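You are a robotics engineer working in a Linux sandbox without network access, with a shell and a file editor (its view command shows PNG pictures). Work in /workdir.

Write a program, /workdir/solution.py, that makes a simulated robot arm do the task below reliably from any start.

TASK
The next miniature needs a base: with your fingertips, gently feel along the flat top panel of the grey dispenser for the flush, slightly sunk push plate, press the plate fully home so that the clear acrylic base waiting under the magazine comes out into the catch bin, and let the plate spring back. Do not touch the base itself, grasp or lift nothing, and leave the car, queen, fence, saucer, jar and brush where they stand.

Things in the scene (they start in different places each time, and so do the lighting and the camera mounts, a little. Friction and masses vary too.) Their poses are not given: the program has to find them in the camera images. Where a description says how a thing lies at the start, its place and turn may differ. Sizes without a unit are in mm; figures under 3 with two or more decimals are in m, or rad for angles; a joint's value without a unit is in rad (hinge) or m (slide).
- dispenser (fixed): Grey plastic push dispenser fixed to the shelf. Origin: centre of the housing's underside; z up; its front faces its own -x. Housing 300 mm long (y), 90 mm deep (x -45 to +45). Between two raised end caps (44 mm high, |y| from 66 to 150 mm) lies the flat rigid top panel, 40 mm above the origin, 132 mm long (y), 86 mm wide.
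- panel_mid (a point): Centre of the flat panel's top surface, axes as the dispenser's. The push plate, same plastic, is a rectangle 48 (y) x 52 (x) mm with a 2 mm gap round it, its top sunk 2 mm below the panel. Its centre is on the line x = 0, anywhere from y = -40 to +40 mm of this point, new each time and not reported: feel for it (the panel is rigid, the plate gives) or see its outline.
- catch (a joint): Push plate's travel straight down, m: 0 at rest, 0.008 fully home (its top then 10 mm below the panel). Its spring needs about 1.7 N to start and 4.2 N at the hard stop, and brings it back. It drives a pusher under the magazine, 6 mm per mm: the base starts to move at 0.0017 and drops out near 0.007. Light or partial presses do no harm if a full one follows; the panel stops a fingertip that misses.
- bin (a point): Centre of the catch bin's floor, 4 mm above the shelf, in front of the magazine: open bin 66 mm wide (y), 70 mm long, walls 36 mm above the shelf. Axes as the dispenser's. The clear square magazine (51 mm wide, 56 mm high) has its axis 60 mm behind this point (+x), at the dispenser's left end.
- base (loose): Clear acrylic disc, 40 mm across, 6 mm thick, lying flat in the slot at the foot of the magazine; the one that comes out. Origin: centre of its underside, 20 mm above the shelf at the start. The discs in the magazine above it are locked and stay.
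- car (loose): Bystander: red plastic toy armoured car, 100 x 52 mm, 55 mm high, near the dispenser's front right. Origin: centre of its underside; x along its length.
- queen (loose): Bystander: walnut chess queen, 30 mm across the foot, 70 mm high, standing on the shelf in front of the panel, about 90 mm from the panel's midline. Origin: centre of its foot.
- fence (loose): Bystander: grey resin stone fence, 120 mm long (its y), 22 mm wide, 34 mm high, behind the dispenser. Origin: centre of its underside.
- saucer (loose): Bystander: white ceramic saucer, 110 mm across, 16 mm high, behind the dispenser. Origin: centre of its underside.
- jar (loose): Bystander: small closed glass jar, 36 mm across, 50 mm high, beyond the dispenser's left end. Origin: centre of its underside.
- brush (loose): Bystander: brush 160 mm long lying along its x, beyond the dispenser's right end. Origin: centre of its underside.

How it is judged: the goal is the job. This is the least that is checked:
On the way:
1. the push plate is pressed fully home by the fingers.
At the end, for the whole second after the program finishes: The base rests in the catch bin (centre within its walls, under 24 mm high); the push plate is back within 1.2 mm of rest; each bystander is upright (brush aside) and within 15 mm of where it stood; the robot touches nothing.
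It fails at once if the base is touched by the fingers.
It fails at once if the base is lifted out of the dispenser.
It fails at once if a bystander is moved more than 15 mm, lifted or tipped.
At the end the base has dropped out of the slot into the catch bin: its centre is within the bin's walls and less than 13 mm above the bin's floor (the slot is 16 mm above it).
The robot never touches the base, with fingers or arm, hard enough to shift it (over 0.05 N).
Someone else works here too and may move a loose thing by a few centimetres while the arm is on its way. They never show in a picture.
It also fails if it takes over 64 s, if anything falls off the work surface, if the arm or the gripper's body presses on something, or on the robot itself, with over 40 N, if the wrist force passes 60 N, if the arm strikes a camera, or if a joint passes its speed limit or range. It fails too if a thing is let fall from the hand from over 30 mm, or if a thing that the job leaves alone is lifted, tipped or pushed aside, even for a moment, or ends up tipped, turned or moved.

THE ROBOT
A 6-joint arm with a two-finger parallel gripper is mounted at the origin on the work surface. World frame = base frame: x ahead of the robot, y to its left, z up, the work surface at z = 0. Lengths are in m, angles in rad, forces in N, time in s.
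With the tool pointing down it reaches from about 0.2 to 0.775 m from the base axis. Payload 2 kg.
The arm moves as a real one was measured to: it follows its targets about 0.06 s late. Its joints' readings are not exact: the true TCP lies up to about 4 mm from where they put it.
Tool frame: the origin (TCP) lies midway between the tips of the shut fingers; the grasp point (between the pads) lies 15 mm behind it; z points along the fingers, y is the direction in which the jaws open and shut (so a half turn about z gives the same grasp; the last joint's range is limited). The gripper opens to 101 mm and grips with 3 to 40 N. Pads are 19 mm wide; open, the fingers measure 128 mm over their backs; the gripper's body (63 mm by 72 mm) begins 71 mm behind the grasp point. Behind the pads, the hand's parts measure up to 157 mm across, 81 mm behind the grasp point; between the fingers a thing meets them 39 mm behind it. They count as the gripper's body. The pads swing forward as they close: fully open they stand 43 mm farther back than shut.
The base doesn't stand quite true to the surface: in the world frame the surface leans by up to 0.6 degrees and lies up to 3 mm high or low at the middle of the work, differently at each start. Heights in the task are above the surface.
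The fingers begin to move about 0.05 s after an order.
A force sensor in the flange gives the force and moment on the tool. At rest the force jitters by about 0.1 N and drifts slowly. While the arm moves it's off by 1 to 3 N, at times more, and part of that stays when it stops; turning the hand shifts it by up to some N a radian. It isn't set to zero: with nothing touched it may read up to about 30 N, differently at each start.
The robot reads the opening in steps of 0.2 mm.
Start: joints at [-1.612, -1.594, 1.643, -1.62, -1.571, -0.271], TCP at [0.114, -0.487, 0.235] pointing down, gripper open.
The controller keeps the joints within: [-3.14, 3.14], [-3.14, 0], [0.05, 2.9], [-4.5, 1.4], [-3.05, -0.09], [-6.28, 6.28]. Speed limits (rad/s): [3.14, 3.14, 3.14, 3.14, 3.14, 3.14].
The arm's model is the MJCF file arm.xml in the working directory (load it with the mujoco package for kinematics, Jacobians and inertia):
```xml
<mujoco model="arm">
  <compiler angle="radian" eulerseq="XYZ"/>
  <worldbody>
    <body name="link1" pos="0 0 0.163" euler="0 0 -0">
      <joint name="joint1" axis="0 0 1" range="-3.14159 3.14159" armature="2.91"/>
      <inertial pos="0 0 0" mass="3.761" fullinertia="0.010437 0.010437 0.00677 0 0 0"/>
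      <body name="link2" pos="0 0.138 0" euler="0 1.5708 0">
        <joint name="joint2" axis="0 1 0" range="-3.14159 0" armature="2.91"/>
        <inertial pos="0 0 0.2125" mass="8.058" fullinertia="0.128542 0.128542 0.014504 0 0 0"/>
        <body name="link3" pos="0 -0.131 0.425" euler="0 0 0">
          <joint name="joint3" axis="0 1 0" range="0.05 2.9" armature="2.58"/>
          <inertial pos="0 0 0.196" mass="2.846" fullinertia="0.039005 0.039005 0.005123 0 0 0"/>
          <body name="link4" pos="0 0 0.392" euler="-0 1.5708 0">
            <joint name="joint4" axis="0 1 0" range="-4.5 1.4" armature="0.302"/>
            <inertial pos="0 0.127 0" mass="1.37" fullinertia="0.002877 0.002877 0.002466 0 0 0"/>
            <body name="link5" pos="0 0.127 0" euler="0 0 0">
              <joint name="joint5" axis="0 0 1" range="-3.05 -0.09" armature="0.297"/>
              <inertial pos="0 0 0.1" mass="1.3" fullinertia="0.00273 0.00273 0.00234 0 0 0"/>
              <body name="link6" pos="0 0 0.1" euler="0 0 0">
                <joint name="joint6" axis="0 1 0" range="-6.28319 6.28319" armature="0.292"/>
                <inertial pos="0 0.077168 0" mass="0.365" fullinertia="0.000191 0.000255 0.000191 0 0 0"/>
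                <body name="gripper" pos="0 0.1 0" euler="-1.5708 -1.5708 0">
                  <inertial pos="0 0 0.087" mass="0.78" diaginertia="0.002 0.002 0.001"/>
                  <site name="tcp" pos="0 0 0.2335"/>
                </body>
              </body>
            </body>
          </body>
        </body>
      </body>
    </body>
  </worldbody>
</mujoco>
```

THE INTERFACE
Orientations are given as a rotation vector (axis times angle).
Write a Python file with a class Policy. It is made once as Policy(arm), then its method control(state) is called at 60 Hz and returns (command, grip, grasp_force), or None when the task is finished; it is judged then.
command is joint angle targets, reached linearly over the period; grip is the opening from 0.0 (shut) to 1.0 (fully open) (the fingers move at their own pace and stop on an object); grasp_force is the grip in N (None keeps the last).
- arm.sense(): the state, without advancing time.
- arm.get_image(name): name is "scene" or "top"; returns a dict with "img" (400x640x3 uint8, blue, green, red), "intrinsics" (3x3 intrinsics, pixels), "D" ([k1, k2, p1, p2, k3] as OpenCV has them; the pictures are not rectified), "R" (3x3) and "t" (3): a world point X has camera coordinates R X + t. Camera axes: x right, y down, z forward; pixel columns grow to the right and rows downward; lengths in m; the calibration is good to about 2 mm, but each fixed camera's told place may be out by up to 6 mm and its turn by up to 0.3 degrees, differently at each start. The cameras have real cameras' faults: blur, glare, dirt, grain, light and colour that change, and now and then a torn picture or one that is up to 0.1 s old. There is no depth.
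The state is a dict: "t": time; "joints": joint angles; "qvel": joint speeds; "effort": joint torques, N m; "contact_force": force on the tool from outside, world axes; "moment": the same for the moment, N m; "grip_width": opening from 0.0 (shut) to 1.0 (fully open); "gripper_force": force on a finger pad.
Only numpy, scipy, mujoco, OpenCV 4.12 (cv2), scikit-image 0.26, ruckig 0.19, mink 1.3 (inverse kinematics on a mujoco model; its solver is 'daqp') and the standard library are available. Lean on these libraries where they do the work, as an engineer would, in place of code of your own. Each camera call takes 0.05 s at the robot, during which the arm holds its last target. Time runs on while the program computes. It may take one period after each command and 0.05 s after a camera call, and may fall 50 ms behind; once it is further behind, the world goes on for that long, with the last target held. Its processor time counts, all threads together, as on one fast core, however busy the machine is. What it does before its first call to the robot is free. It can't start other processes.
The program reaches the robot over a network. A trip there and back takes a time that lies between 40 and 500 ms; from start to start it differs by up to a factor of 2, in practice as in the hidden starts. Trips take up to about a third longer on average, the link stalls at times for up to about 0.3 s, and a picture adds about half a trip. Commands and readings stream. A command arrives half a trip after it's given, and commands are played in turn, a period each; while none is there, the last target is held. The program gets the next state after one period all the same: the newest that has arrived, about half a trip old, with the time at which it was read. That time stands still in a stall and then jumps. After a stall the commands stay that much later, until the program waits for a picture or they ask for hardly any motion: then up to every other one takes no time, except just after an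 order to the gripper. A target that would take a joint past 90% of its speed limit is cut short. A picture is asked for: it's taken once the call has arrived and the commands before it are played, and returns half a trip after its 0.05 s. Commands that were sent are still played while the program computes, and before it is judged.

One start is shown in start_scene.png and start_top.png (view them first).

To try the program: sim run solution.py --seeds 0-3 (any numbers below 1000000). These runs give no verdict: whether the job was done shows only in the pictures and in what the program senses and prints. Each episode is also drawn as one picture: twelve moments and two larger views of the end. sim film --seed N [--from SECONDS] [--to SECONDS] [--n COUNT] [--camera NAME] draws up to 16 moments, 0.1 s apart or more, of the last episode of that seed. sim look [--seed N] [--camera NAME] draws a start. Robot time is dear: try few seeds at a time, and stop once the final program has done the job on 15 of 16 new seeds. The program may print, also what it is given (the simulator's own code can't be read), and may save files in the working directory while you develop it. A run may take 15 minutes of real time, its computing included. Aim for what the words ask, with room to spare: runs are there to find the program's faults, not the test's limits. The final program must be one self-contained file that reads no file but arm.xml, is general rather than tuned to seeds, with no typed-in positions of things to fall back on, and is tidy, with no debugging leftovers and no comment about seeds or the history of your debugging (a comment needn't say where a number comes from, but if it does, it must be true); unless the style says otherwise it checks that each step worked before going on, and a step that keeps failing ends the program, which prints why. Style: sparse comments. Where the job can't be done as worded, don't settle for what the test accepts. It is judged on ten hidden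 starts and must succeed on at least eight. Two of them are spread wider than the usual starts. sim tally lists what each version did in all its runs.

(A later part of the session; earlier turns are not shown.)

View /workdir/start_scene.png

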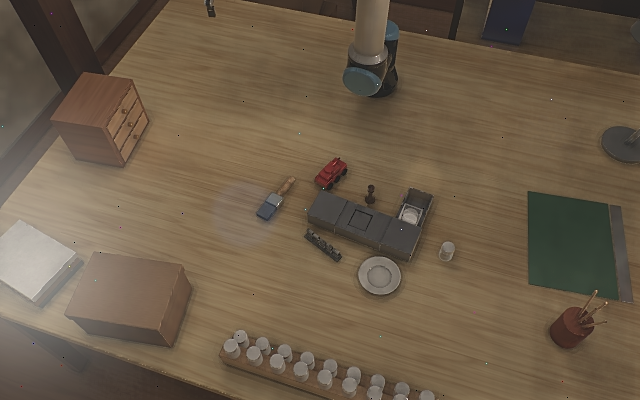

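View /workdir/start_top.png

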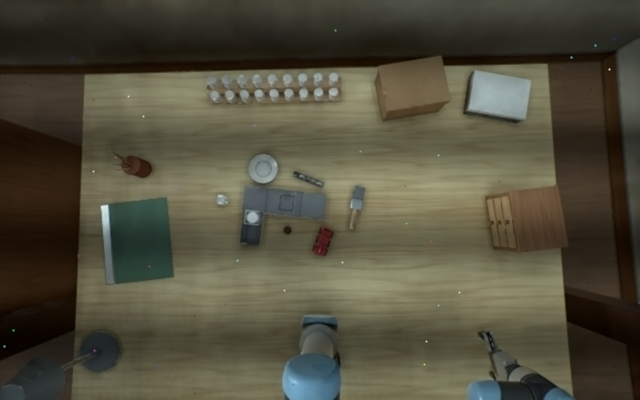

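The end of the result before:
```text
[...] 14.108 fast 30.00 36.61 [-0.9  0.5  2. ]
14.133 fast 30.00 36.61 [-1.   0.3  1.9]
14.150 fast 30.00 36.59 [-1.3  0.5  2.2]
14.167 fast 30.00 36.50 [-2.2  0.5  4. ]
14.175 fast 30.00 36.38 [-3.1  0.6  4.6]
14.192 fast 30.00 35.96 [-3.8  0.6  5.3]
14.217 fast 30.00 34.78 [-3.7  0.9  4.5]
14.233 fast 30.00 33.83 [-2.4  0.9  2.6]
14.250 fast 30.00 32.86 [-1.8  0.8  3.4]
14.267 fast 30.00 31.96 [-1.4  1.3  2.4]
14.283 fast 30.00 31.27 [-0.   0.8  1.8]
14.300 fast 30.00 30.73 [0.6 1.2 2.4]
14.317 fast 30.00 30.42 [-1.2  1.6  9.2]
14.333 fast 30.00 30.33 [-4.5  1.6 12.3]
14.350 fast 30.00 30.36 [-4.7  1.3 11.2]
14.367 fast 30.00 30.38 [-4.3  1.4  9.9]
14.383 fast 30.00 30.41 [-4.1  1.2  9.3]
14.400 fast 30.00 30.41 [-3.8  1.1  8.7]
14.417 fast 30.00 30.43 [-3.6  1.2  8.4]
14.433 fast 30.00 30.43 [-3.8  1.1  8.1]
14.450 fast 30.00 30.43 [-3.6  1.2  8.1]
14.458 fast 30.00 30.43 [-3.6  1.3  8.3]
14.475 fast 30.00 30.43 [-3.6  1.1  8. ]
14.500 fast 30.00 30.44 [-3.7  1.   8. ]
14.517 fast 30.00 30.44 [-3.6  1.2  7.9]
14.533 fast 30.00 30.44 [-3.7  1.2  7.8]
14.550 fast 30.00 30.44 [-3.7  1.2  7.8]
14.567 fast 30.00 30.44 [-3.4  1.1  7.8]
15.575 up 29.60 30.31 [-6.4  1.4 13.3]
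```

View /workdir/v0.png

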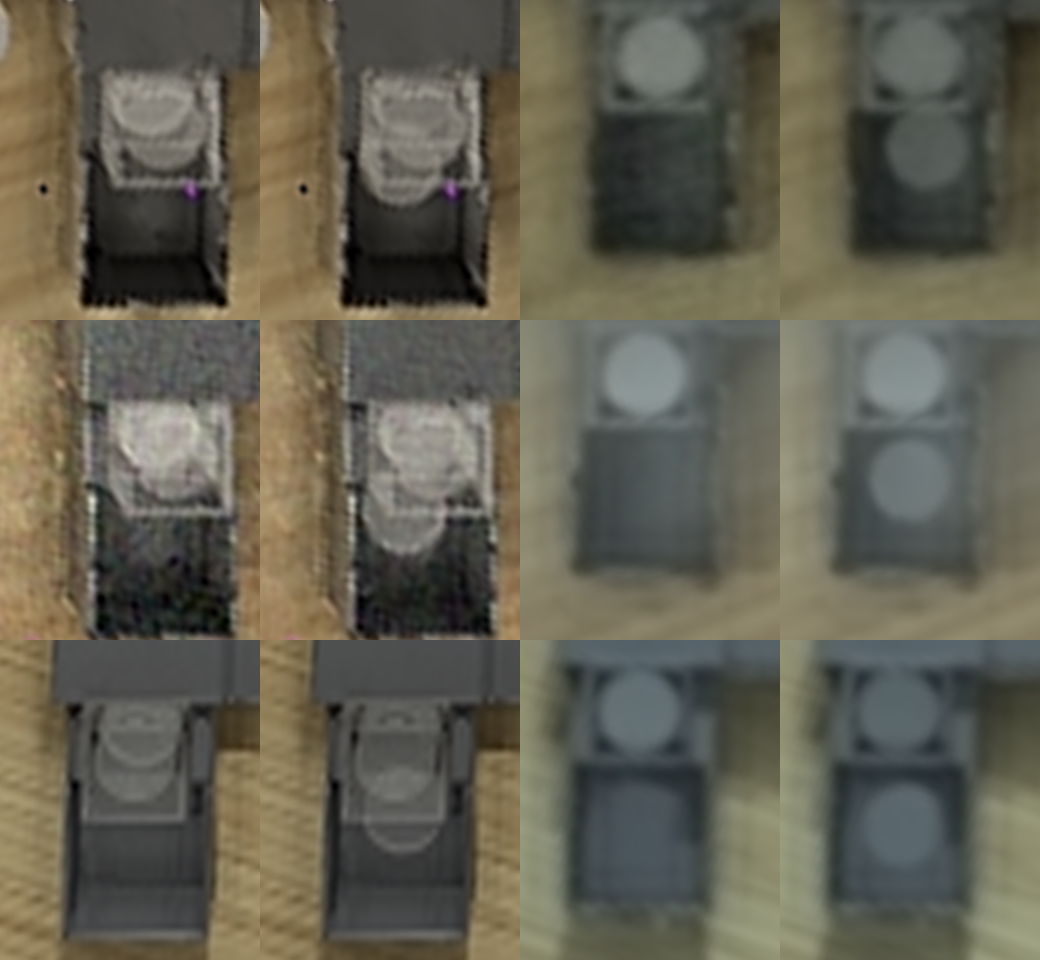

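```bash
cd /workdir; cat > solution.py <<'E'
"""Find the dispenser's push plate by sight and touch, and press it home to dispense a base."""
from collections import deque, namedtuple

import cv2
import mink
import mujoco
import numpy as np
from ruckig import InputParameter, Ruckig, Trajectory

DT = 1 / 60
SEARCH_DEADLINE = 48.0
REPEAT_DEADLINE = 40.0

# The dispenser, in its own frame.
PANEL_Z = 0.040
OUTLINE_HALF = np.array([0.027, 0.025])
BIN_CENTRE = np.array([-0.130, 0.115])
BIN_FLOOR_Z = 0.004
BASE_RADIUS = 0.020
HOME_DEPTH = 0.010

TRAVEL_Z = 0.20
PANEL_Z_DOUBT = 0.010
BESIDE_PLATE = 0.033
HOP = 0.0015
TEST_DEPTH = 0.0034  # the plate gives here, but the base does not move yet
STIFFNESS = 20e3  # N/m, the arm against a rigid surface
LEAD = 0.0003
FEEL_OFFSETS = 1e-3 * np.array([(0, 0), (0, 14), (0, -14), (16, 0), (-16, 0), (16, 14), (-16, -14),
                                (16, -14), (-16, 14), (0, 28), (0, -28)])

Reading = namedtuple("Reading", "t tcp force")
Outline = namedtuple("Outline", "contrast rival centre yaw")


class Failure(Exception):
    pass


def rot2(yaw):
    c, s = np.cos(yaw), np.sin(yaw)
    return np.array([[c, -s], [s, c]])


def grid(xs, ys):
    return np.stack(np.meshgrid(xs, ys, indexing="ij"), -1)


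def log_view(shot, xy, z):
    """Log colours of the picture at the world points xy on the level plane z."""
    points = np.dstack([xy, np.full(xy.shape[:2], z)]).reshape(-1, 3)
    uv = cv2.projectPoints(points, cv2.Rodrigues(shot["R"])[0], shot["t"], shot["intrinsics"], shot["D"])[0]
    view = cv2.remap(shot["img"].astype(np.float32), uv.reshape(xy.shape).astype(np.float32), None,
                     cv2.INTER_CUBIC, borderMode=cv2.BORDER_REPLICATE)
    return np.log(np.maximum(view, 0) + 10)


def blob_kernel(mask, rim_width):
    """Filter giving the mean inside a shape less the mean on a rim round it."""
    shape = mask.astype(np.float32)
    rim = cv2.dilate(shape, cv2.getStructuringElement(cv2.MORPH_ELLIPSE, (2 * rim_width + 1,) * 2)) - shape
    return shape / shape.sum() - rim / rim.sum()


def footprint(xy):
    x, y = xy[..., 0], xy[..., 1]
    housing = (abs(x) < 0.045) & (abs(y) < 0.150)
    chute = (x > BIN_CENTRE[0] - 0.035) & (x < 0) & (abs(y - BIN_CENTRE[1]) < 0.035)
    return housing | chute


def find_dispenser(shots):
    """Match the grey L-shaped footprint against the wood; gives score, centre and yaw."""
    step, half = 0.005, 44
    xs, ys = np.arange(0.0, 1.05, step), np.arange(-0.75, 0.75, step)
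    grey = 0
    for shot in shots:
        view = log_view(shot, grid(xs, ys), PANEL_Z)
        blue = view[..., 0] - view[..., 1:].mean(-1)
        grey += np.clip((blue - np.median(blue[half:-half, half:-half])) / 0.25, 0, 1) / len(shots)
    span = np.arange(-half, half + 1) * step
    matches = []
    for yaw in np.radians(np.arange(-180, 180, 3)):
        score = cv2.matchTemplate(grey, blob_kernel(footprint(grid(span, span) @ rot2(yaw)), 5), cv2.TM_CCORR)
        i, j = np.unravel_index(score.argmax(), score.shape)
        matches.append((score[i, j], np.array([xs[i + half], ys[j + half]]), yaw))
    return max(matches, key=lambda match: match[0])


def find_outline(shot, centre, yaw):
    """The best rectangle of four thin dark lines on the panel."""
    step = 0.001
    xs, ys = np.arange(-65, 66) * step, np.arange(-100, 101) * step
    hx, hy = np.round(OUTLINE_HALF / step).astype(int)
    outlines = []
    for turn in yaw + np.radians(np.arange(-4.5, 4.6, 1.5)):
        view = log_view(shot, centre + grid(xs, ys) @ rot2(turn).T, PANEL_Z).mean(-1)
        view = cv2.GaussianBlur(view, (0, 0), 1.2)
        sides = []
        for axis, offset, window in ((0, hx, (2 * hy - 7, 1)), (1, hy, (1, 2 * hx - 7))):
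            line = cv2.blur(np.minimum(np.roll(view, 5, axis), np.roll(view, -5, axis)) - view, window)
            sides += [np.roll(line, offset, axis), np.roll(line, -offset, axis)]
        score = (np.mean(sides, 0) + np.min(sides, 0)) / 2
        score[abs(xs) > 0.025] = score[:, abs(ys) > 0.060] = 0
        i, j = np.unravel_index(score.argmax(), score.shape)
        contrast = score[i, j]
        score[max(i - 6, 0):i + 7, max(j - 6, 0):j + 7] = 0
        outlines.append(Outline(contrast, max(score.max(), 0.015), centre + rot2(turn) @ [xs[i], ys[j]], turn))
    return max(outlines, key=lambda outline: outline.contrast)


def find_plate(shots):
    """The dispenser's centre and yaw and the plate's centre, or None if they are not clearly seen."""
    score, centre, yaw = find_dispenser(shots)
    outlines = sorted((find_outline(shot, centre, yaw) for shot in shots), key=lambda o: o.rival / (o.contrast + 1e-9))
    outlines = [o for o in outlines
                if o.contrast > 1.5 * o.rival and np.linalg.norm(o.centre - outlines[0].centre) < 0.028]
    if score < 0.35 or not outlines:
        return None
    return centre, np.mean([yaw] + [o.yaw for o in outlines]), np.mean([o.centre for o in outlines], 0)


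def new_disc_contrast(before, after, centre, yaw):
    """How clearly a base-sized bright disc has appeared in the bin."""
    step = 0.002
    span = np.arange(-25, 26) * step
    xy = centre + (BIN_CENTRE + grid(span, span)) @ rot2(yaw).T
    change = (log_view(after, xy, BIN_FLOOR_Z) - log_view(before, xy, BIN_FLOOR_Z)).mean(-1)
    disc = np.linalg.norm(grid(span[11:-11], span[11:-11]), axis=-1) < BASE_RADIUS
    return cv2.matchTemplate(change, blob_kernel(disc, 4), cv2.TM_CCORR).max()


def profile(start, goal, speed, acceleration, jerk):
    """Points of a straight rest-to-rest motion, one for each control period."""
    start, goal = np.array(start), np.array(goal)
    length = max(np.linalg.norm(goal - start), 1e-9)
    request, trajectory = InputParameter(1), Trajectory(1)
    request.current_position, request.target_position = [0.0], [length]
    request.max_velocity, request.max_acceleration, request.max_jerk = [speed], [acceleration], [jerk]
    Ruckig(1).calculate(request, trajectory)
    for t in np.arange(DT, trajectory.duration + DT, DT):
        yield start + (goal - start) * trajectory.at_time(min(t, trajectory.duration))[0][0] / length


class Policy:
    def __init__(self, arm):
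        self.arm = arm
        self.config = mink.Configuration(mujoco.MjModel.from_xml_path("arm.xml"))
        self.task = mink.FrameTask("tcp", "site", position_cost=1.0, orientation_cost=1.0)
        self.readings = deque(maxlen=12)
        self.state = self.q = self.hand = None
        self.zero = 0.0
        self.steps = self.run()

    def control(self, state):
        self.state = state
        if self.q is None:
            self.q = np.array(state["joints"])
        if not self.readings or state["t"] > self.readings[-1].t:
            self.readings.append(Reading(state["t"], self.tcp(state["joints"]), state["contact_force"][2]))
        try:
            next(self.steps)
        except StopIteration:
            return None
        return self.q, 0.0, 20.0

    def tcp(self, q):
        self.config.update(q)
        return self.config.get_transform_frame_to_world("tcp", "site").translation().copy()

    def solve(self, point, q):
        self.config.update(q)
        self.task.set_target(mink.SE3.from_rotation_and_translation(self.hand, np.array(point)))
        for _ in range(100):
            if np.linalg.norm(self.task.compute_error(self.config)) < 1e-6:
                return self.config.q.copy()
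            step = mink.solve_ik(self.config, [self.task], 1.0, "daqp", 1e-6)
            self.config.integrate_inplace(step / max(1.0, abs(step).max() / 0.2), 1.0)
        raise Failure("the dispenser is out of reach")

    def photograph(self, camera):
        shots = [self.arm.get_image(camera) for _ in range(3)]
        return dict(shots[0], img=np.median([shot["img"] for shot in shots], 0))

    def height(self):
        return self.readings[-1].tcp[2]

    def force(self, count=12):
        return np.mean([reading.force for reading in list(self.readings)[-count:]]) - self.zero

    def settle(self):
        """Wait until the readings show that the last command has been played and the arm is still."""
        start, goal = self.state["t"], self.tcp(self.q)
        while self.state["t"] < start + 2.5:
            yield
            path = np.array([reading.tcp for reading in self.readings])
            if (self.state["t"] > start + 0.55 and np.linalg.norm(path[-1] - goal) < 0.002
                    and np.ptp(path, axis=0).max() < 0.00015):
                return

    def swing(self, goal):
        for q in profile(self.q, goal, 1.1, 1.8, 10.0):
            self.q = q
            yield

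    def move(self, point, speed=0.12, acceleration=0.4, jerk=3.0):
        for waypoint in profile(self.tcp(self.q), point, speed, acceleration, jerk):
            self.q = self.solve(waypoint, self.q)
            yield

    def lift(self, z, speed=0.12):
        yield from self.move([*self.tcp(self.q)[:2], z], speed)

    def tare(self):
        yield from self.settle()
        self.zero += self.force()

    def feel(self, floor, firm):
        """Creep down to the height floor; True if something holds the fingers up with the force firm first."""
        point = self.tcp(self.q)
        while True:
            while point[2] > floor and self.force(3) < firm:
                if self.state["t"] > SEARCH_DEADLINE + 5:
                    raise Failure("out of time while feeling downwards")
                # The target stays just below the last reading, which bounds the force whatever the link's delay.
                lowest = self.height() - LEAD - max(self.force(3), 0) / STIFFNESS
                point[2] = min(point[2], max(point[2] - 0.003 * DT, lowest, floor))
                self.q = self.solve(point, self.q)
                yield
            yield from self.settle()
            loaded = self.force() >= firm
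            if loaded and self.height() - point[2] > 0.4 * firm / STIFFNESS:
                return True
            if point[2] <= floor:
                return False
            if loaded:  # a force that does not hold the arm back is sensor drift
                self.zero += self.force()

    def look(self):
        for _ in range(3):
            shots = [self.photograph("scene"), self.photograph("top")]
            found = find_plate(shots)
            if found is not None:
                return (*found, shots[1])
        raise Failure("the dispenser and its plate were not seen")

    def approach(self, xy, yaw, z):
        """Bring the shut fingers down over xy, with the jaws along the dispenser."""
        guess = np.array([np.arctan2(xy[1], xy[0]), *self.q[1:]])
        options = []
        for turn in (yaw, yaw + np.pi):
            self.hand = mink.SO3.from_z_radians(turn) @ mink.SO3.from_x_radians(np.pi)
            options.append((self.solve([*xy, TRAVEL_Z], guess), self.hand))
        goal, self.hand = min(options, key=lambda option: abs(option[0][5] - self.q[5]))
        yield from self.swing(goal)
        for _ in range(180):
            if self.state["grip_width"] < 0.03:
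                break
            yield
        else:
            raise Failure("the fingers did not shut")
        yield from self.lift(z)

    def touch_panel(self):
        """The rigid panel's height, as the arm measures it."""
        yield from self.tare()
        if not (yield from self.feel(PANEL_Z - PANEL_Z_DOUBT, 2.5)):
            raise Failure("the panel was not felt where it was seen")
        return self.height()

    def feel_for_plate(self, seen, yaw, panel):
        """Step along the panel until it gives; leaves the fingertips resting in the plate."""
        for offset in FEEL_OFFSETS:
            if self.state["t"] > SEARCH_DEADLINE:
                break
            yield from self.lift(panel + HOP)
            yield from self.move([*(seen + rot2(yaw) @ offset), panel + HOP], 0.06)
            yield from self.tare()
            rigid = yield from self.feel(panel - TEST_DEPTH, 4.5)
            if not rigid and self.force() > 0.8:
                return self.tcp(self.q)[:2]
        raise Failure("nothing on the panel gave way like the plate")

    def press(self, xy, panel):
        """Press the plate home and let it up again; gives what went wrong, or None."""
        # A slow stroke leaves the base leaning on the slot's lip; a brisk one sends it clear into the bin.
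        yield from self.move([*xy, panel - HOME_DEPTH + 0.0002], 0.075, 2.5, 200.0)
        yield from self.settle()
        stopped = yield from self.feel(panel - HOME_DEPTH - 0.003, 6.5)
        bottom = self.height()
        print(f"pressed {1e3 * (panel - bottom):.1f} mm below the panel with {self.force():.1f} N")
        if not stopped or panel - bottom < HOME_DEPTH - 0.001:
            return "the plate did not reach its stop"
        # Just short of its rest, a plate that has followed the fingers up still pushes on them.
        yield from self.lift(bottom + 0.007, 0.010)
        yield from self.settle()
        pushing = self.force()
        yield from self.lift(panel + HOP, 0.010)
        yield from self.settle()
        spring = pushing - self.force()
        print(f"the plate followed the fingers back up with {spring:.1f} N")
        return None if spring > 0.5 else "the plate did not spring back"

    def dispense(self):
        parked = self.q.copy()
        centre, yaw, plate, before = self.look()
        along = rot2(yaw)[:, 1]
        beside = plate - np.copysign(BESIDE_PLATE, (plate - centre) @ along) * along
        yield from self.approach(beside, yaw, PANEL_Z + PANEL_Z_DOUBT)
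        panel = yield from self.touch_panel()
        while True:
            plate = yield from self.feel_for_plate(plate, yaw, panel)
            fault = yield from self.press(plate, panel)
            yield from self.lift(TRAVEL_Z)
            yield from self.swing(parked)
            yield from self.settle()
            contrast = new_disc_contrast(before, self.photograph("top"), centre, yaw)
            if fault is None and contrast > 0.04:
                print(f"done: the base is seen in the bin (contrast {contrast:.2f})")
                return
            fault = fault or "the base is not seen in the bin"
            if self.state["t"] > REPEAT_DEADLINE:
                raise Failure(fault)
            print(f"{fault}; pressing again")
            yield from self.approach(plate, yaw, panel + 2 * HOP)

    def run(self):
        try:
            yield from self.dispense()
        except Failure as failure:
            print(f"giving up: {failure}")
            if self.tcp(self.q)[2] < TRAVEL_Z - 0.01:
                yield from self.lift(TRAVEL_Z)
                yield from self.settle()
E
cat > off.py <<'E'
from solution import *
import pickle,glob,time
for f in sorted(glob.glob('data/*.pkl')):
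    o=pickle.load(open(f,'rb')); t=time.process_time()
    sh=[dict(o[k][1],img=np.median([o[k+2*i][1]['img'] for i in range(3)],0)) for k in (0,1)]
    c,y,p=find_plate(sh); T=time.process_time()-t
    print('%.2f'%find_dispenser(sh)[0],['%.2f'%find_dispenser([s])[0] for s in sh],c.round(3),round(np.degrees(y),1),p.round(4),['%.1f'%(a.contrast/a.rival) for a in [find_outline(s,c,y) for s in sh]],'null %.3f %.3f'%(new_disc_contrast(o[1][1],o[3][1],c,y),new_disc_contrast(o[1][1],o[5][1],c,y)),'%.2f'%T)
for f in sorted(glob.glob('old/*.pkl')+glob.glob('logs/*.pkl')):
    _,sh,af,(c,y,p)=pickle.load(open(f,'rb')); print(round(new_disc_contrast(sh[1],af[1],c,y),3),end=' ')
E
python off.py; sim run solution.py --seeds 3-6
```

```text
0.68 ['0.66', '0.77'] [0.61  0.035] 19.0 [0.6121 0.0336] ['2.0', '5.4'] null 0.003 0.002 0.46
0.64 ['0.75', '0.60'] [ 0.555 -0.03 ] -19.5 [0.5681 0.004 ] ['3.4', '3.6'] null 0.002 0.002 0.28
0.75 ['0.81', '0.76'] [0.555 0.06 ] -16.0 [0.5629 0.0763] ['3.7', '5.3'] null 0.039 0.031 0.26
0.73 ['0.76', '0.74'] [0.6  0.02] 3.0 [0.6021 0.0176] ['3.0', '5.2'] null 0.010 0.009 0.29
0.72 ['0.74', '0.72'] [0.655 0.045] -8.5 [0.6526 0.0388] ['3.4', '4.0'] null 0.002 0.003 0.26
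0.78 ['0.81', '0.75'] [0.54  0.045] -16.5 [0.5398 0.0393] ['3.6', '3.2'] null 0.003 0.006 0.27
0.76 ['0.77', '0.77'] [ 0.555 -0.08 ] -4.0 [ 0.5565 -0.0672] ['3.5', '4.5'] null 0.021 0.026 0.28
0.69 ['0.72', '0.69'] [0.47 0.2 ] 11.5 [0.4731 0.1971] ['2.6', '3.4'] null 0.011 0.011 0.27
0.78 ['0.82', '0.79'] [0.505 0.025] -10.0 [0.5129 0.054 ] ['3.0', '5.0'] null 0.003 0.003 0.27
0.76 ['0.75', '0.81'] [ 0.685 -0.14 ] 11.0 [ 0.6756 -0.1056] ['4.4', '7.7'] null 0.032 0.033 0.28
0.72 ['0.80', '0.67'] [ 0.52 -0.01] -18.0 [0.5289 0.0239] ['3.0', '3.8'] null 0.013 0.014 0.25
0.78 ['0.82', '0.79'] [0.655 0.02 ] -15.5 [ 0.6476 -0.0023] ['3.4', '4.6'] null 0.004 0.008 0.27
0.66 ['0.60', '0.78'] [0.595 0.07 ] -12.5 [0.5908 0.0514] ['3.7', '5.2'] null 0.013 0.008 0.25
0.74 ['0.81', '0.68'] [0.67  0.065] -9.5 [0.6756 0.1036] ['3.5', '4.2'] null 0.017 0.017 0.27
0.313 0.206 0.134 0.106 0.048 0.11 0.163 0.164 0.227 0.181 0.055 seed 3: ran (35.43 s, 0.27 s of it while the program computed)
  peaks (forces smoothed over 0.04 s; joint_speed as a share of its limit): {'wrist_N': 9.41, 'joint_speed': 0.34}
  printed:
    pressed 10.2 mm below the panel with 9.1 N
    the plate followed the fingers back up with 1.8 N
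    done: the base is seen in the bin (contrast 0.27)
seed 4: ran (34.91 s, 0.27 s of it while the program computed)
  peaks (forces smoothed over 0.04 s; joint_speed as a share of its limit): {'wrist_N': 11.57, 'joint_speed': 0.34}
  printed:
    pressed 10.0 mm below the panel with 10.5 N
    the plate followed the fingers back up with 1.2 N
    done: the base is seen in the bin (contrast 0.34)
seed 5: ran (32.93 s, 0.28 s of it while the program computed)
  peaks (forces smoothed over 0.04 s; joint_speed as a share of its limit): {'wrist_N': 8.06, 'joint_speed': 0.33}
  printed:
    pressed 10.4 mm below the panel with 7.9 N
    the plate followed the fingers back up with 1.5 N
    done: the base is seen in the bin (contrast 0.19)
seed 6: ran (32.32 s, 0.23 s of it while the program computed)
  peaks (forces smoothed over 0.04 s; joint_speed as a share of its limit): {'wrist_N': 11.17, 'joint_speed': 0.35}
  printed:
    pressed 10.1 mm below the panel with 10.4 N
    the plate followed the fingers back up with 1.3 N
    done: the base is seen in the bin (contrast 0.25)
seed 3 drawn, picture: /workdir/pics/film_29_3.png
seed 4 drawn, picture: /workdir/pics/film_29_4.png
seed 5 drawn, picture: /workdir/pics/film_29_5.png
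seed 6 drawn, picture: /workdir/pics/film_29_6.png
4 run
```

```bash
cd /workdir; python - <<'E'
s=open('solution.py').read()
s=s.replace("SEARCH_DEADLINE = 48.0\nREPEAT_DEADLINE = 40.0","REPEAT_DEADLINE = 38.0\nFEEL_DEADLINE = 52.0")
s=s.replace("SEARCH_DEADLINE + 5","FEEL_DEADLINE").replace("out of time while feeling downwards","out of time while feeling for the plate")
s=s.replace("""            if self.state["t"] > SEARCH_DEADLINE:
                break
""","")
open('solution.py','w').write(s)
dbg='''
import pickle,time
_n=new_disc_contrast
def new_disc_contrast(b,a,c,y):
    pickle.dump((b,a,c,y),open('/workdir/logs/%d.pkl'%(time.time()*1e6),'wb')); return _n(b,a,c,y)*GAIN
_f=Policy.feel_for_plate
def f(self,seen,yaw,panel):
    if not hasattr(self,'once'): seen=seen+rot2(yaw)@BIAS; self.once=1
    return (yield from _f(self,seen,yaw,panel))
Policy.feel_for_plate=f
_g=Policy.feel
def g(self,a,b):
    t=self.state['t']; r=yield from _g(self,a,b); print('feel %.1f-%.1f'%(t,self.state['t']),r,'%.1f N z %.1f'%(self.force(),self.height()*1e3)); return r
Policy.feel=g
'''
open('d1.py','w').write(s+dbg+'GAIN=1;BIAS=np.array([.025,0])')
open('d2.py','w').write(s+dbg+'GAIN=0;BIAS=np.array([0,0])')
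open('d3.py','w').write(s+dbg+'GAIN=1;BIAS=np.array([0,.019])')
E
mv logs/* old/; sim run d1.py --seeds 7; sim run d2.py --seeds 0;  sim run d3.py --seeds 8
cat > ba2.py <<'E'
from solution import *
import pickle,glob
rows=[]
for f in sorted(glob.glob('logs/*.pkl')):
    b,a,c,y=pickle.load(open(f,'rb'))
    g=c+grid(np.arange(-.04,-.19,-.0007),np.arange(.17,.06,-.0007))@rot2(y).T
    B,A=log_view(b,g,.004),log_view(a,g,.004); D=A-B
    rows.append(np.vstack([np.exp(B)-10,np.exp(A)-10,128+400*(D-np.median(D))]).clip(0,255).astype('u1')); print(round(new_disc_contrast(b,a,c,y),3))
cv2.imwrite('v0.png',np.hstack(rows))
E
python ba2.py
```

View /workdir/v0.png

```text
seed 7: ran (46.62 s, 0.23 s of it while the program computed)
  peaks (forces smoothed over 0.04 s; joint_speed as a share of its limit): {'wrist_N': 11.94, 'joint_speed': 0.34}
  printed:
    feel 6.6-15.4 True 8.0 N z 41.7
    feel 17.2-19.0 True 8.9 N z 42.1
    feel 20.4-22.1 True 9.1 N z 42.3
    feel 23.7-25.7 True 9.3 N z 42.0
    feel 27.2-28.9 True 9.7 N z 42.3
    feel 30.5-35.6 False 2.1 N z 38.4
    feel 36.2-37.1 True 10.5 N z 32.0
    pressed 9.7 mm below the panel with 10.5 N
    the plate followed the fingers back up with 1.8 N
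    done: the base is seen in the bin (contrast 0.28)
seed 7 drawn, picture: /workdir/pics/film_30_7.png
1 run
seed 0: ran (56.33 s, 0.23 s of it while the program computed)
  peaks (forces smoothed over 0.04 s; joint_speed as a share of its limit): {'wrist_N': 10.83, 'joint_speed': 0.34}
  printed:
    feel 7.0-15.5 True 7.5 N z 43.0
    feel 17.2-23.2 False 2.0 N z 39.7
    feel 23.9-25.4 True 9.8 N z 33.1
    pressed 9.9 mm below the panel with 9.8 N
    the plate followed the fingers back up with 1.6 N
    the base is not seen in the bin; pressing again
    feel 38.6-44.6 False 1.8 N z 39.7
    feel 45.3-46.5 True 9.7 N z 33.1
    pressed 9.9 mm below the panel with 9.7 N
    the plate followed the fingers back up with 1.6 N
    giving up: the base is not seen in the bin
seed 0 drawn, picture: /workdir/pics/film_31_0.png
1 run
seed 8: ran (40.77 s, 0.23 s of it while the program computed)
  peaks (forces smoothed over 0.04 s; joint_speed as a share of its limit): {'wrist_N': 12.21, 'joint_speed': 0.35}
  printed:
    feel 6.8-16.0 True 8.5 N z 40.1
    feel 17.3-19.6 True 9.8 N z 40.0
    feel 21.0-23.1 True 10.9 N z 40.1
    feel 24.7-29.3 False 2.2 N z 36.8
    feel 30.0-31.1 True 11.4 N z 30.0
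    pressed 10.1 mm below the panel with 11.4 N
    the plate followed the fingers back up with 1.7 N
    done: the base is seen in the bin (contrast 0.33)
seed 8 drawn, picture: /workdir/pics/film_32_8.png
1 run
0.283
0.203
0.203
0.332
```

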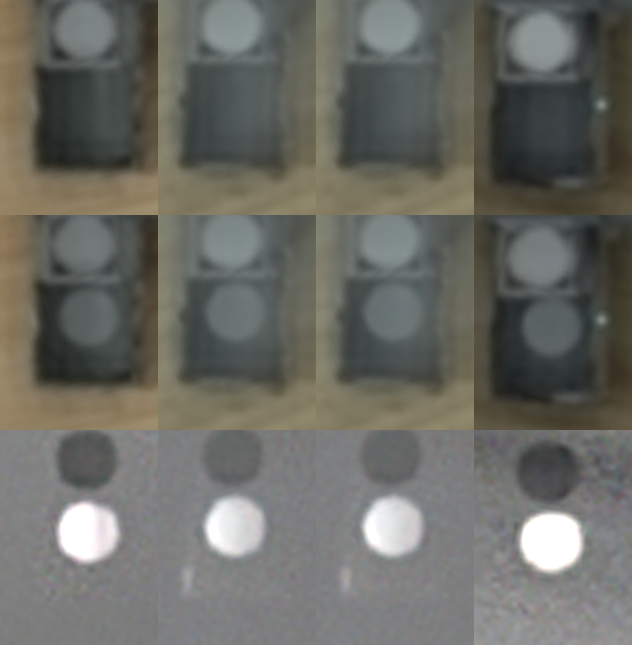

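```bash
cd /workdir; sim run solution.py --seeds 100-107 | grep -v printed;  sim run solution.py --seeds 108-115 | grep -v printed
```

```text
seed 100: ran (38.28 s, 0.24 s of it while the program computed)
  peaks (forces smoothed over 0.04 s; joint_speed as a share of its limit): {'wrist_N': 10.93, 'joint_speed': 0.33}
    pressed 10.1 mm below the panel with 10.1 N
    the plate followed the fingers back up with 1.7 N
    done: the base is seen in the bin (contrast 0.22)
seed 101: ran (38.53 s, 0.25 s of it while the program computed)
  peaks (forces smoothed over 0.04 s; joint_speed as a share of its limit): {'wrist_N': 9.48, 'joint_speed': 0.34}
    pressed 10.3 mm below the panel with 8.7 N
    the plate followed the fingers back up with 1.9 N
    done: the base is seen in the bin (contrast 0.20)
seed 102: ran (32.38 s, 0.24 s of it while the program computed)
  peaks (forces smoothed over 0.04 s; joint_speed as a share of its limit): {'wrist_N': 9.82, 'joint_speed': 0.34}
    pressed 9.8 mm below the panel with 9.1 N
    the plate followed the fingers back up with 1.8 N
    done: the base is seen in the bin (contrast 0.14)
seed 103: ran (35.29 s, 0.25 s of it while the program computed)
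  peaks (forces smoothed over 0.04 s; joint_speed as a share of its limit): {'wrist_N': 7.71, 'joint_speed': 0.32}
    pressed 10.0 mm below the panel with 7.2 N
    the plate followed the fingers back up with 1.5 N
    done: the base is seen in the bin (contrast 0.33)
seed 104: ran (31.35 s, 0.23 s of it while the program computed)
  peaks (forces smoothed over 0.04 s; joint_speed as a share of its limit): {'wrist_N': 13.08, 'joint_speed': 0.35}
    pressed 10.0 mm below the panel with 12.0 N
    the plate followed the fingers back up with 1.6 N
    done: the base is seen in the bin (contrast 0.18)
seed 105: ran (35.95 s, 0.26 s of it while the program computed)
  peaks (forces smoothed over 0.04 s; joint_speed as a share of its limit): {'wrist_N': 11.11, 'joint_speed': 0.35}
    pressed 10.1 mm below the panel with 10.5 N
    the plate followed the fingers back up with 1.6 N
    done: the base is seen in the bin (contrast 0.15)
seed 106: ran (31.1 s, 0.23 s of it while the program computed)
  peaks (forces smoothed over 0.04 s; joint_speed as a share of its limit): {'wrist_N': 10.2, 'joint_speed': 0.34}
    pressed 10.3 mm below the panel with 9.6 N
    the plate followed the fingers back up with 1.7 N
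    done: the base is seen in the bin (contrast 0.18)
seed 107: ran (33.78 s, 0.24 s of it while the program computed)
  peaks (forces smoothed over 0.04 s; joint_speed as a share of its limit): {'wrist_N': 8.98, 'joint_speed': 0.34}
    pressed 9.9 mm below the panel with 8.6 N
    the plate followed the fingers back up with 1.4 N
    done: the base is seen in the bin (contrast 0.22)
seed 100 drawn, picture: /workdir/pics/film_40_100.png
seed 101 drawn, picture: /workdir/pics/film_40_101.png
seed 102 drawn, picture: /workdir/pics/film_40_102.png
seed 103 drawn, picture: /workdir/pics/film_40_103.png
seed 104 drawn, picture: /workdir/pics/film_40_104.png
seed 105 drawn, picture: /workdir/pics/film_40_105.png
seed 106 drawn, picture: /workdir/pics/film_40_106.png
seed 107 drawn, picture: /workdir/pics/film_40_107.png
8 run
seed 108: ran (35.88 s, 0.28 s of it while the program computed)
  peaks (forces smoothed over 0.04 s; joint_speed as a share of its limit): {'wrist_N': 11.77, 'joint_speed': 0.35}
    pressed 10.3 mm below the panel with 10.9 N
    the plate followed the fingers back up with 1.7 N
    done: the base is seen in the bin (contrast 0.17)
seed 109: ran (37.2 s, 0.29 s of it while the program computed)
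  peaks (forces smoothed over 0.04 s; joint_speed as a share of its limit): {'wrist_N': 11.84, 'joint_speed': 0.34}
    pressed 9.8 mm below the panel with 11.3 N
    the plate followed the fingers back up with 1.6 N
    done: the base is seen in the bin (contrast 0.18)
seed 110: ran (37.49 s, 0.25 s of it while the program computed)
  peaks (forces smoothed over 0.04 s; joint_speed as a share of its limit): {'wrist_N': 9.89, 'joint_speed': 0.35}
    pressed 10.0 mm below the panel with 9.5 N
    the plate followed the fingers back up with 1.9 N
    done: the base is seen in the bin (contrast 0.16)
seed 111: ran (34.37 s, 0.26 s of it while the program computed)
  peaks (forces smoothed over 0.04 s; joint_speed as a share of its limit): {'wrist_N': 7.97, 'joint_speed': 0.32}
    pressed 9.9 mm below the panel with 8.2 N
    the plate followed the fingers back up with 1.3 N
    done: the base is seen in the bin (contrast 0.30)
seed 112: ran (41.72 s, 0.23 s of it while the program computed)
  peaks (forces smoothed over 0.04 s; joint_speed as a share of its limit): {'wrist_N': 7.61, 'joint_speed': 0.32}
    pressed 10.1 mm below the panel with 7.7 N
    the plate followed the fingers back up with 1.7 N
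    done: the base is seen in the bin (contrast 0.35)
seed 113: ran (28.92 s, 0.2 s of it while the program computed)
  peaks (forces smoothed over 0.04 s; joint_speed as a share of its limit): {'wrist_N': 11.46, 'joint_speed': 0.35}
    pressed 10.0 mm below the panel with 10.2 N
    the plate followed the fingers back up with 1.5 N
    done: the base is seen in the bin (contrast 0.31)
seed 114: ran (35.23 s, 0.22 s of it while the program computed)
  peaks (forces smoothed over 0.04 s; joint_speed as a share of its limit): {'wrist_N': 10.11, 'joint_speed': 0.34}
    pressed 10.3 mm below the panel with 9.5 N
    the plate followed the fingers back up with 2.1 N
    done: the base is seen in the bin (contrast 0.22)
seed 115: ran (37.64 s, 0.24 s of it while the program computed)
  peaks (forces smoothed over 0.04 s; joint_speed as a share of its limit): {'wrist_N': 8.18, 'joint_speed': 0.32}
    pressed 10.0 mm below the panel with 7.6 N
    the plate followed the fingers back up with 2.0 N
    done: the base is seen in the bin (contrast 0.11)
seed 108 drawn, picture: /workdir/pics/film_48_108.png
seed 109 drawn, picture: /workdir/pics/film_48_109.png
seed 110 drawn, picture: /workdir/pics/film_48_110.png
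seed 111 drawn, picture: /workdir/pics/film_48_111.png
seed 112 drawn, picture: /workdir/pics/film_48_112.png
seed 113 drawn, picture: /workdir/pics/film_48_113.png
seed 114 drawn, picture: /workdir/pics/film_48_114.png
seed 115 drawn, picture: /workdir/pics/film_48_115.png
8 run
```

```bash
cd /workdir; python - <<'E'
import cv2,glob,numpy as np
T=[];S=[]
for s in range(100,116):
    im=cv2.imread(glob.glob('pics/film_4?_%d.png'%s)[0])
    T.append(cv2.resize(im[675+120:675+340,160:440],None,fx=1.75,fy=1.75,interpolation=cv2.INTER_CUBIC))
    a=im[0:225,0:300][60:185,70:230]; b=im[450:675,900:1200][60:185,70:230]
    S.append(cv2.resize(np.hstack([a,b,np.clip(cv2.absdiff(a,b)*4.,0,255).astype('u1')]),None,fx=1.4,fy=1.4))
cv2.imwrite('v0.png',np.vstack([np.hstack(T[i:i+4]) for i in range(0,16,4)]))
cv2.imwrite('v1.png',np.vstack([np.hstack(S[i:i+2]) for i in range(0,16,2)]))
E
sim tally; rm -rf exp*.py d[123].py __pycache__; python -m pyflakes solution.py 2>&1 | head
```

View /workdir/v0.png

View /workdir/v1.png

```text
version 1, grab.py: 14 runs, on seeds 0-13; peak wrist force 0 N, highest fall 0 mm, largest shift of a thing to be left alone 0 mm
version 2, exp.py: 3 runs, on seeds 0-2; peak wrist force 28 N, highest fall 3 mm, largest shift of a thing to be left alone 0 mm
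version 3, exp0.py: 2 runs, on seeds 1-2; peak wrist force 25 N, highest fall 4 mm, largest shift of a thing to be left alone 0 mm
version 4, exp1.py: 2 runs, on seeds 1-2; peak wrist force 25 N, highest fall 3 mm, largest shift of a thing to be left alone 0 mm
version 5, exp2.py: 1 runs, on seeds 0; peak wrist force 40 N, highest fall 1 mm, largest shift of a thing to be left alone 0 mm
version 6, exp3.py: 3 runs, on seeds 0-2; peak wrist force 25 N, highest fall 4 mm, largest shift of a thing to be left alone 0 mm
version 7, solution.py: 4 runs, on seeds 3-6; peak wrist force 12 N, highest fall 4 mm, largest shift of a thing to be left alone 0 mm
version 8, d1.py: 1 runs, on seeds 7; peak wrist force 12 N, highest fall 5 mm, largest shift of a thing to be left alone 0 mm
version 9, d2.py: 1 runs, on seeds 0; peak wrist force 11 N, highest fall 4 mm, largest shift of a thing to be left alone 0 mm
version 10, d3.py: 1 runs, on seeds 8; peak wrist force 12 N, highest fall 4 mm, largest shift of a thing to be left alone 0 mm
version 11, solution.py as it stands: 16 runs, on seeds 100-115; peak wrist force 13 N, highest fall 4 mm, largest shift of a thing to be left alone 0 mm
```

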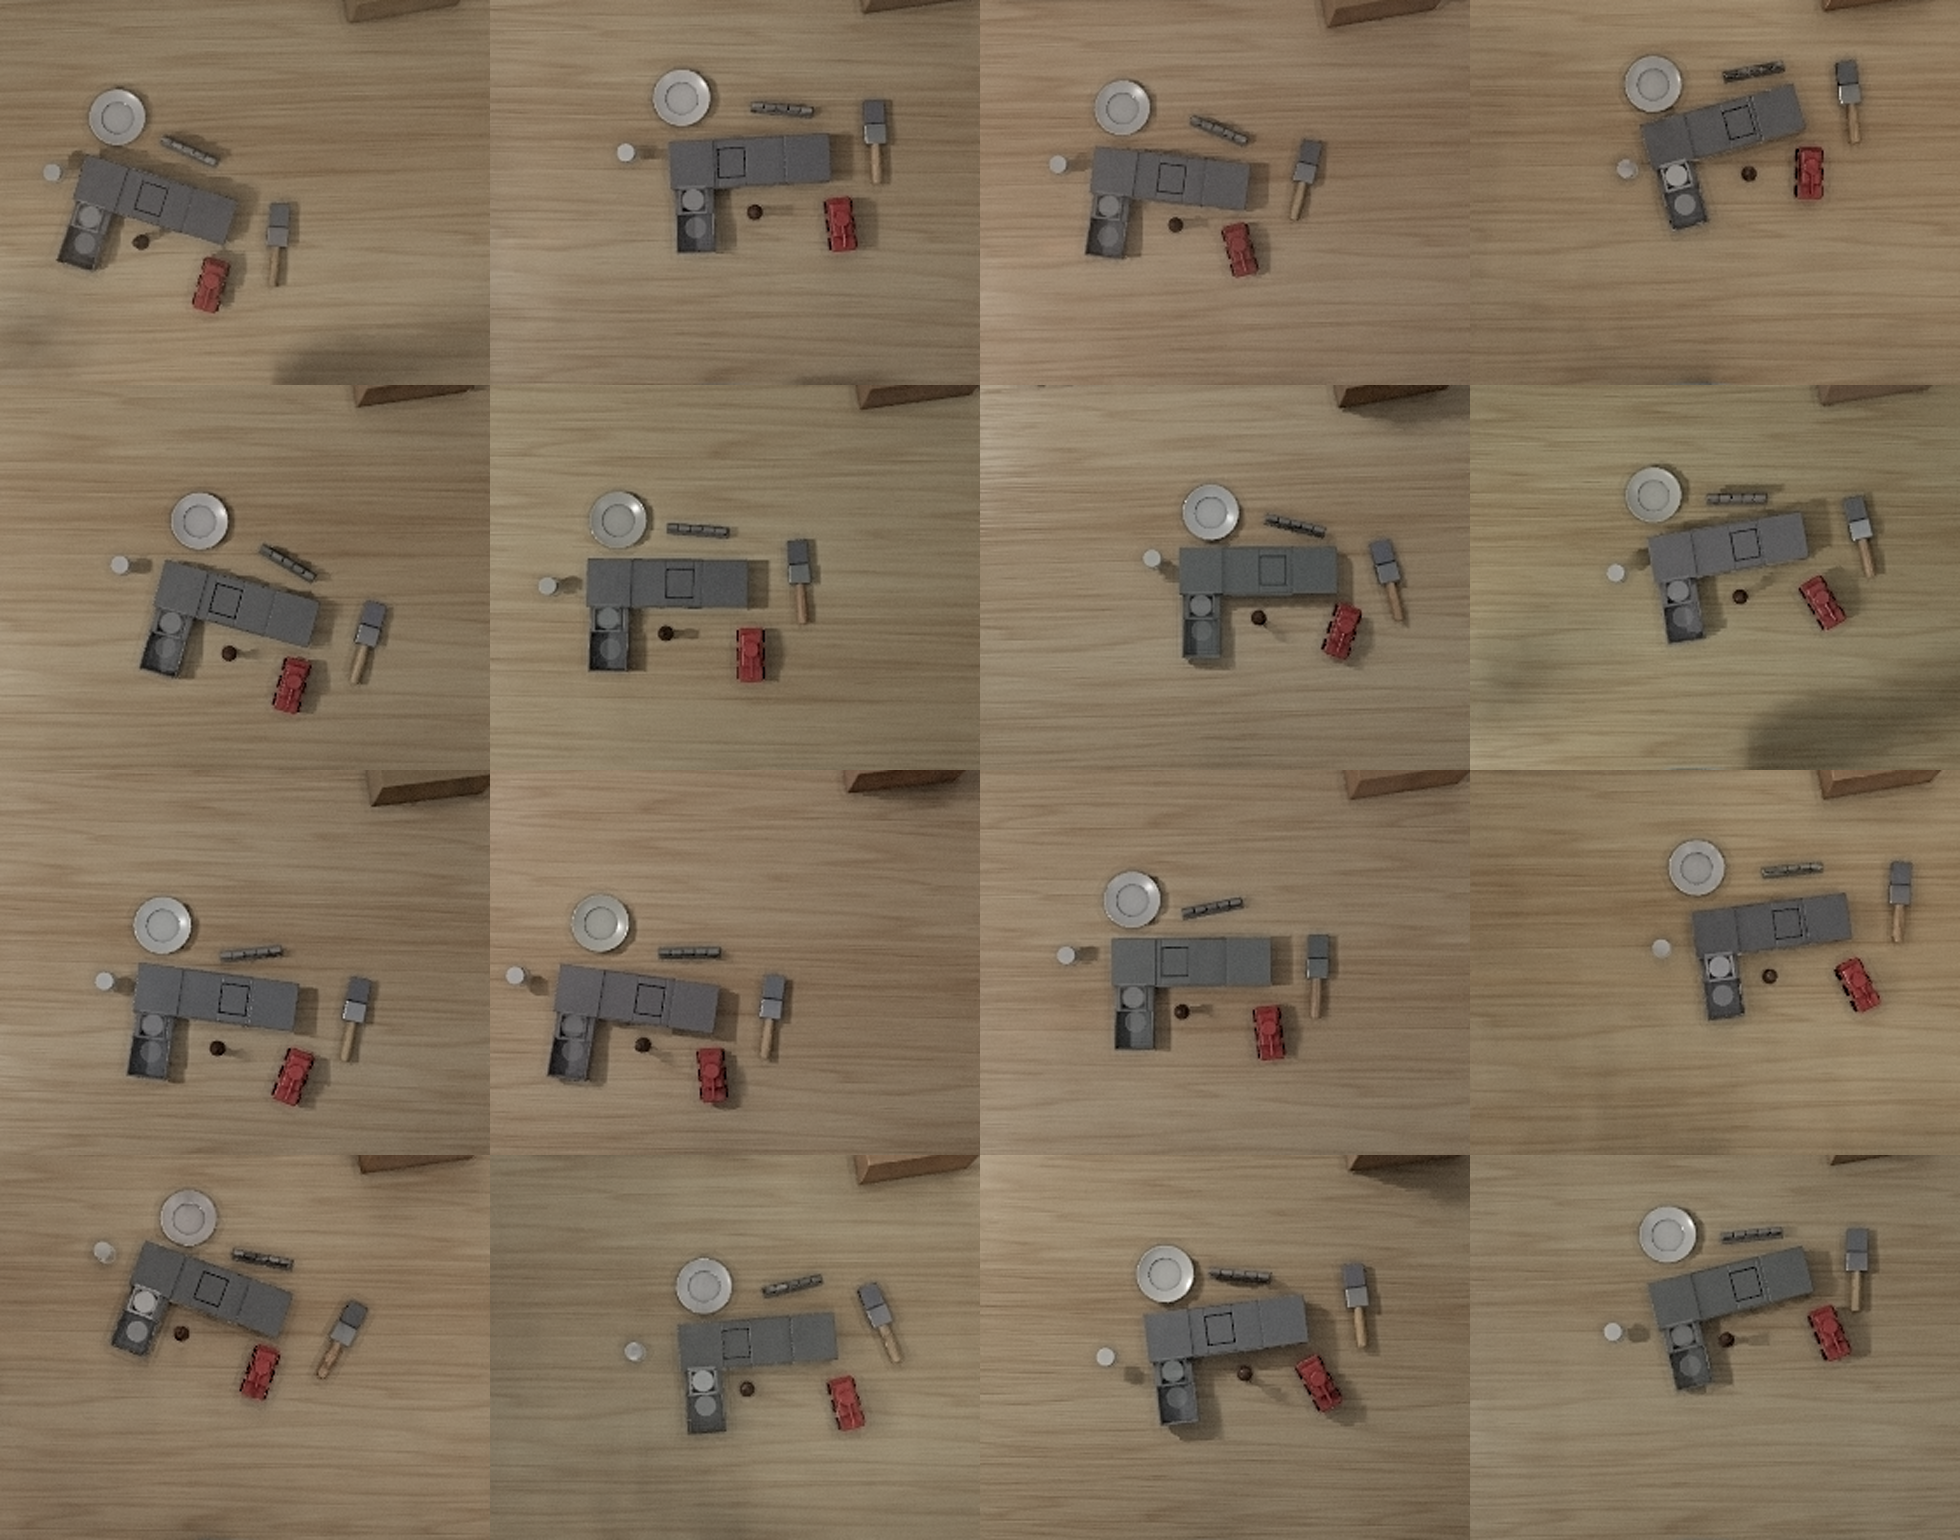

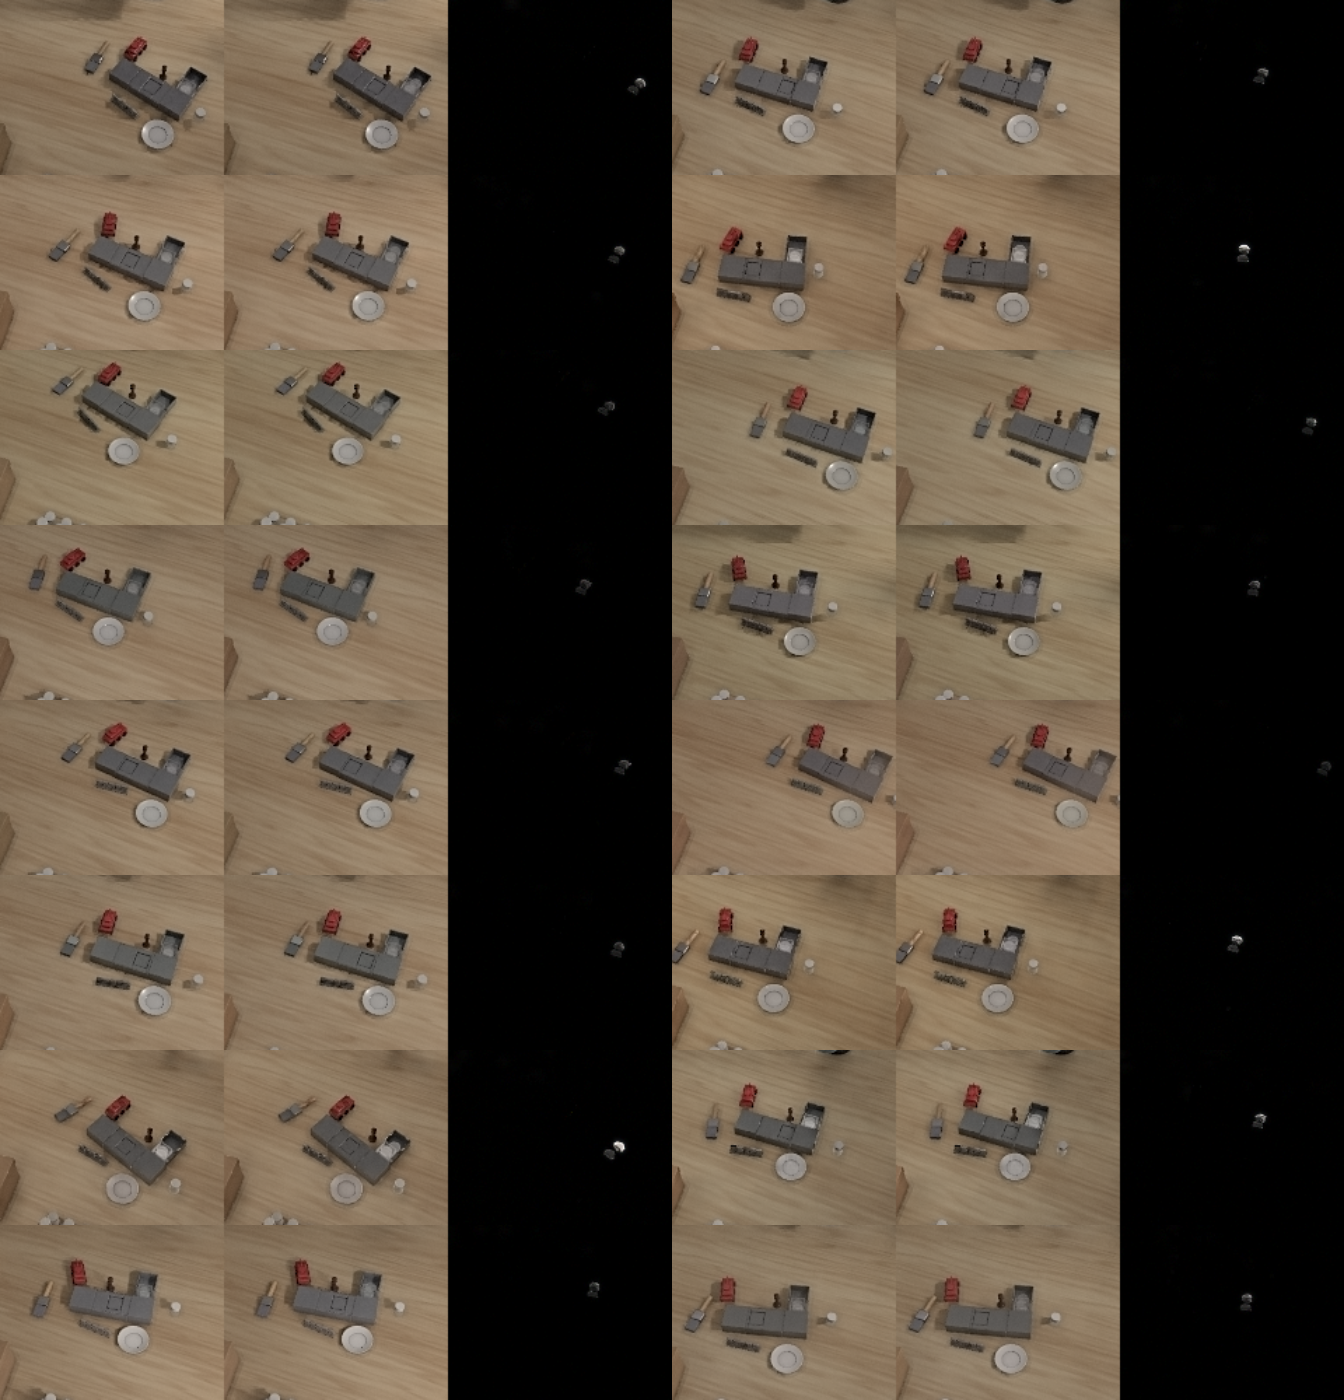

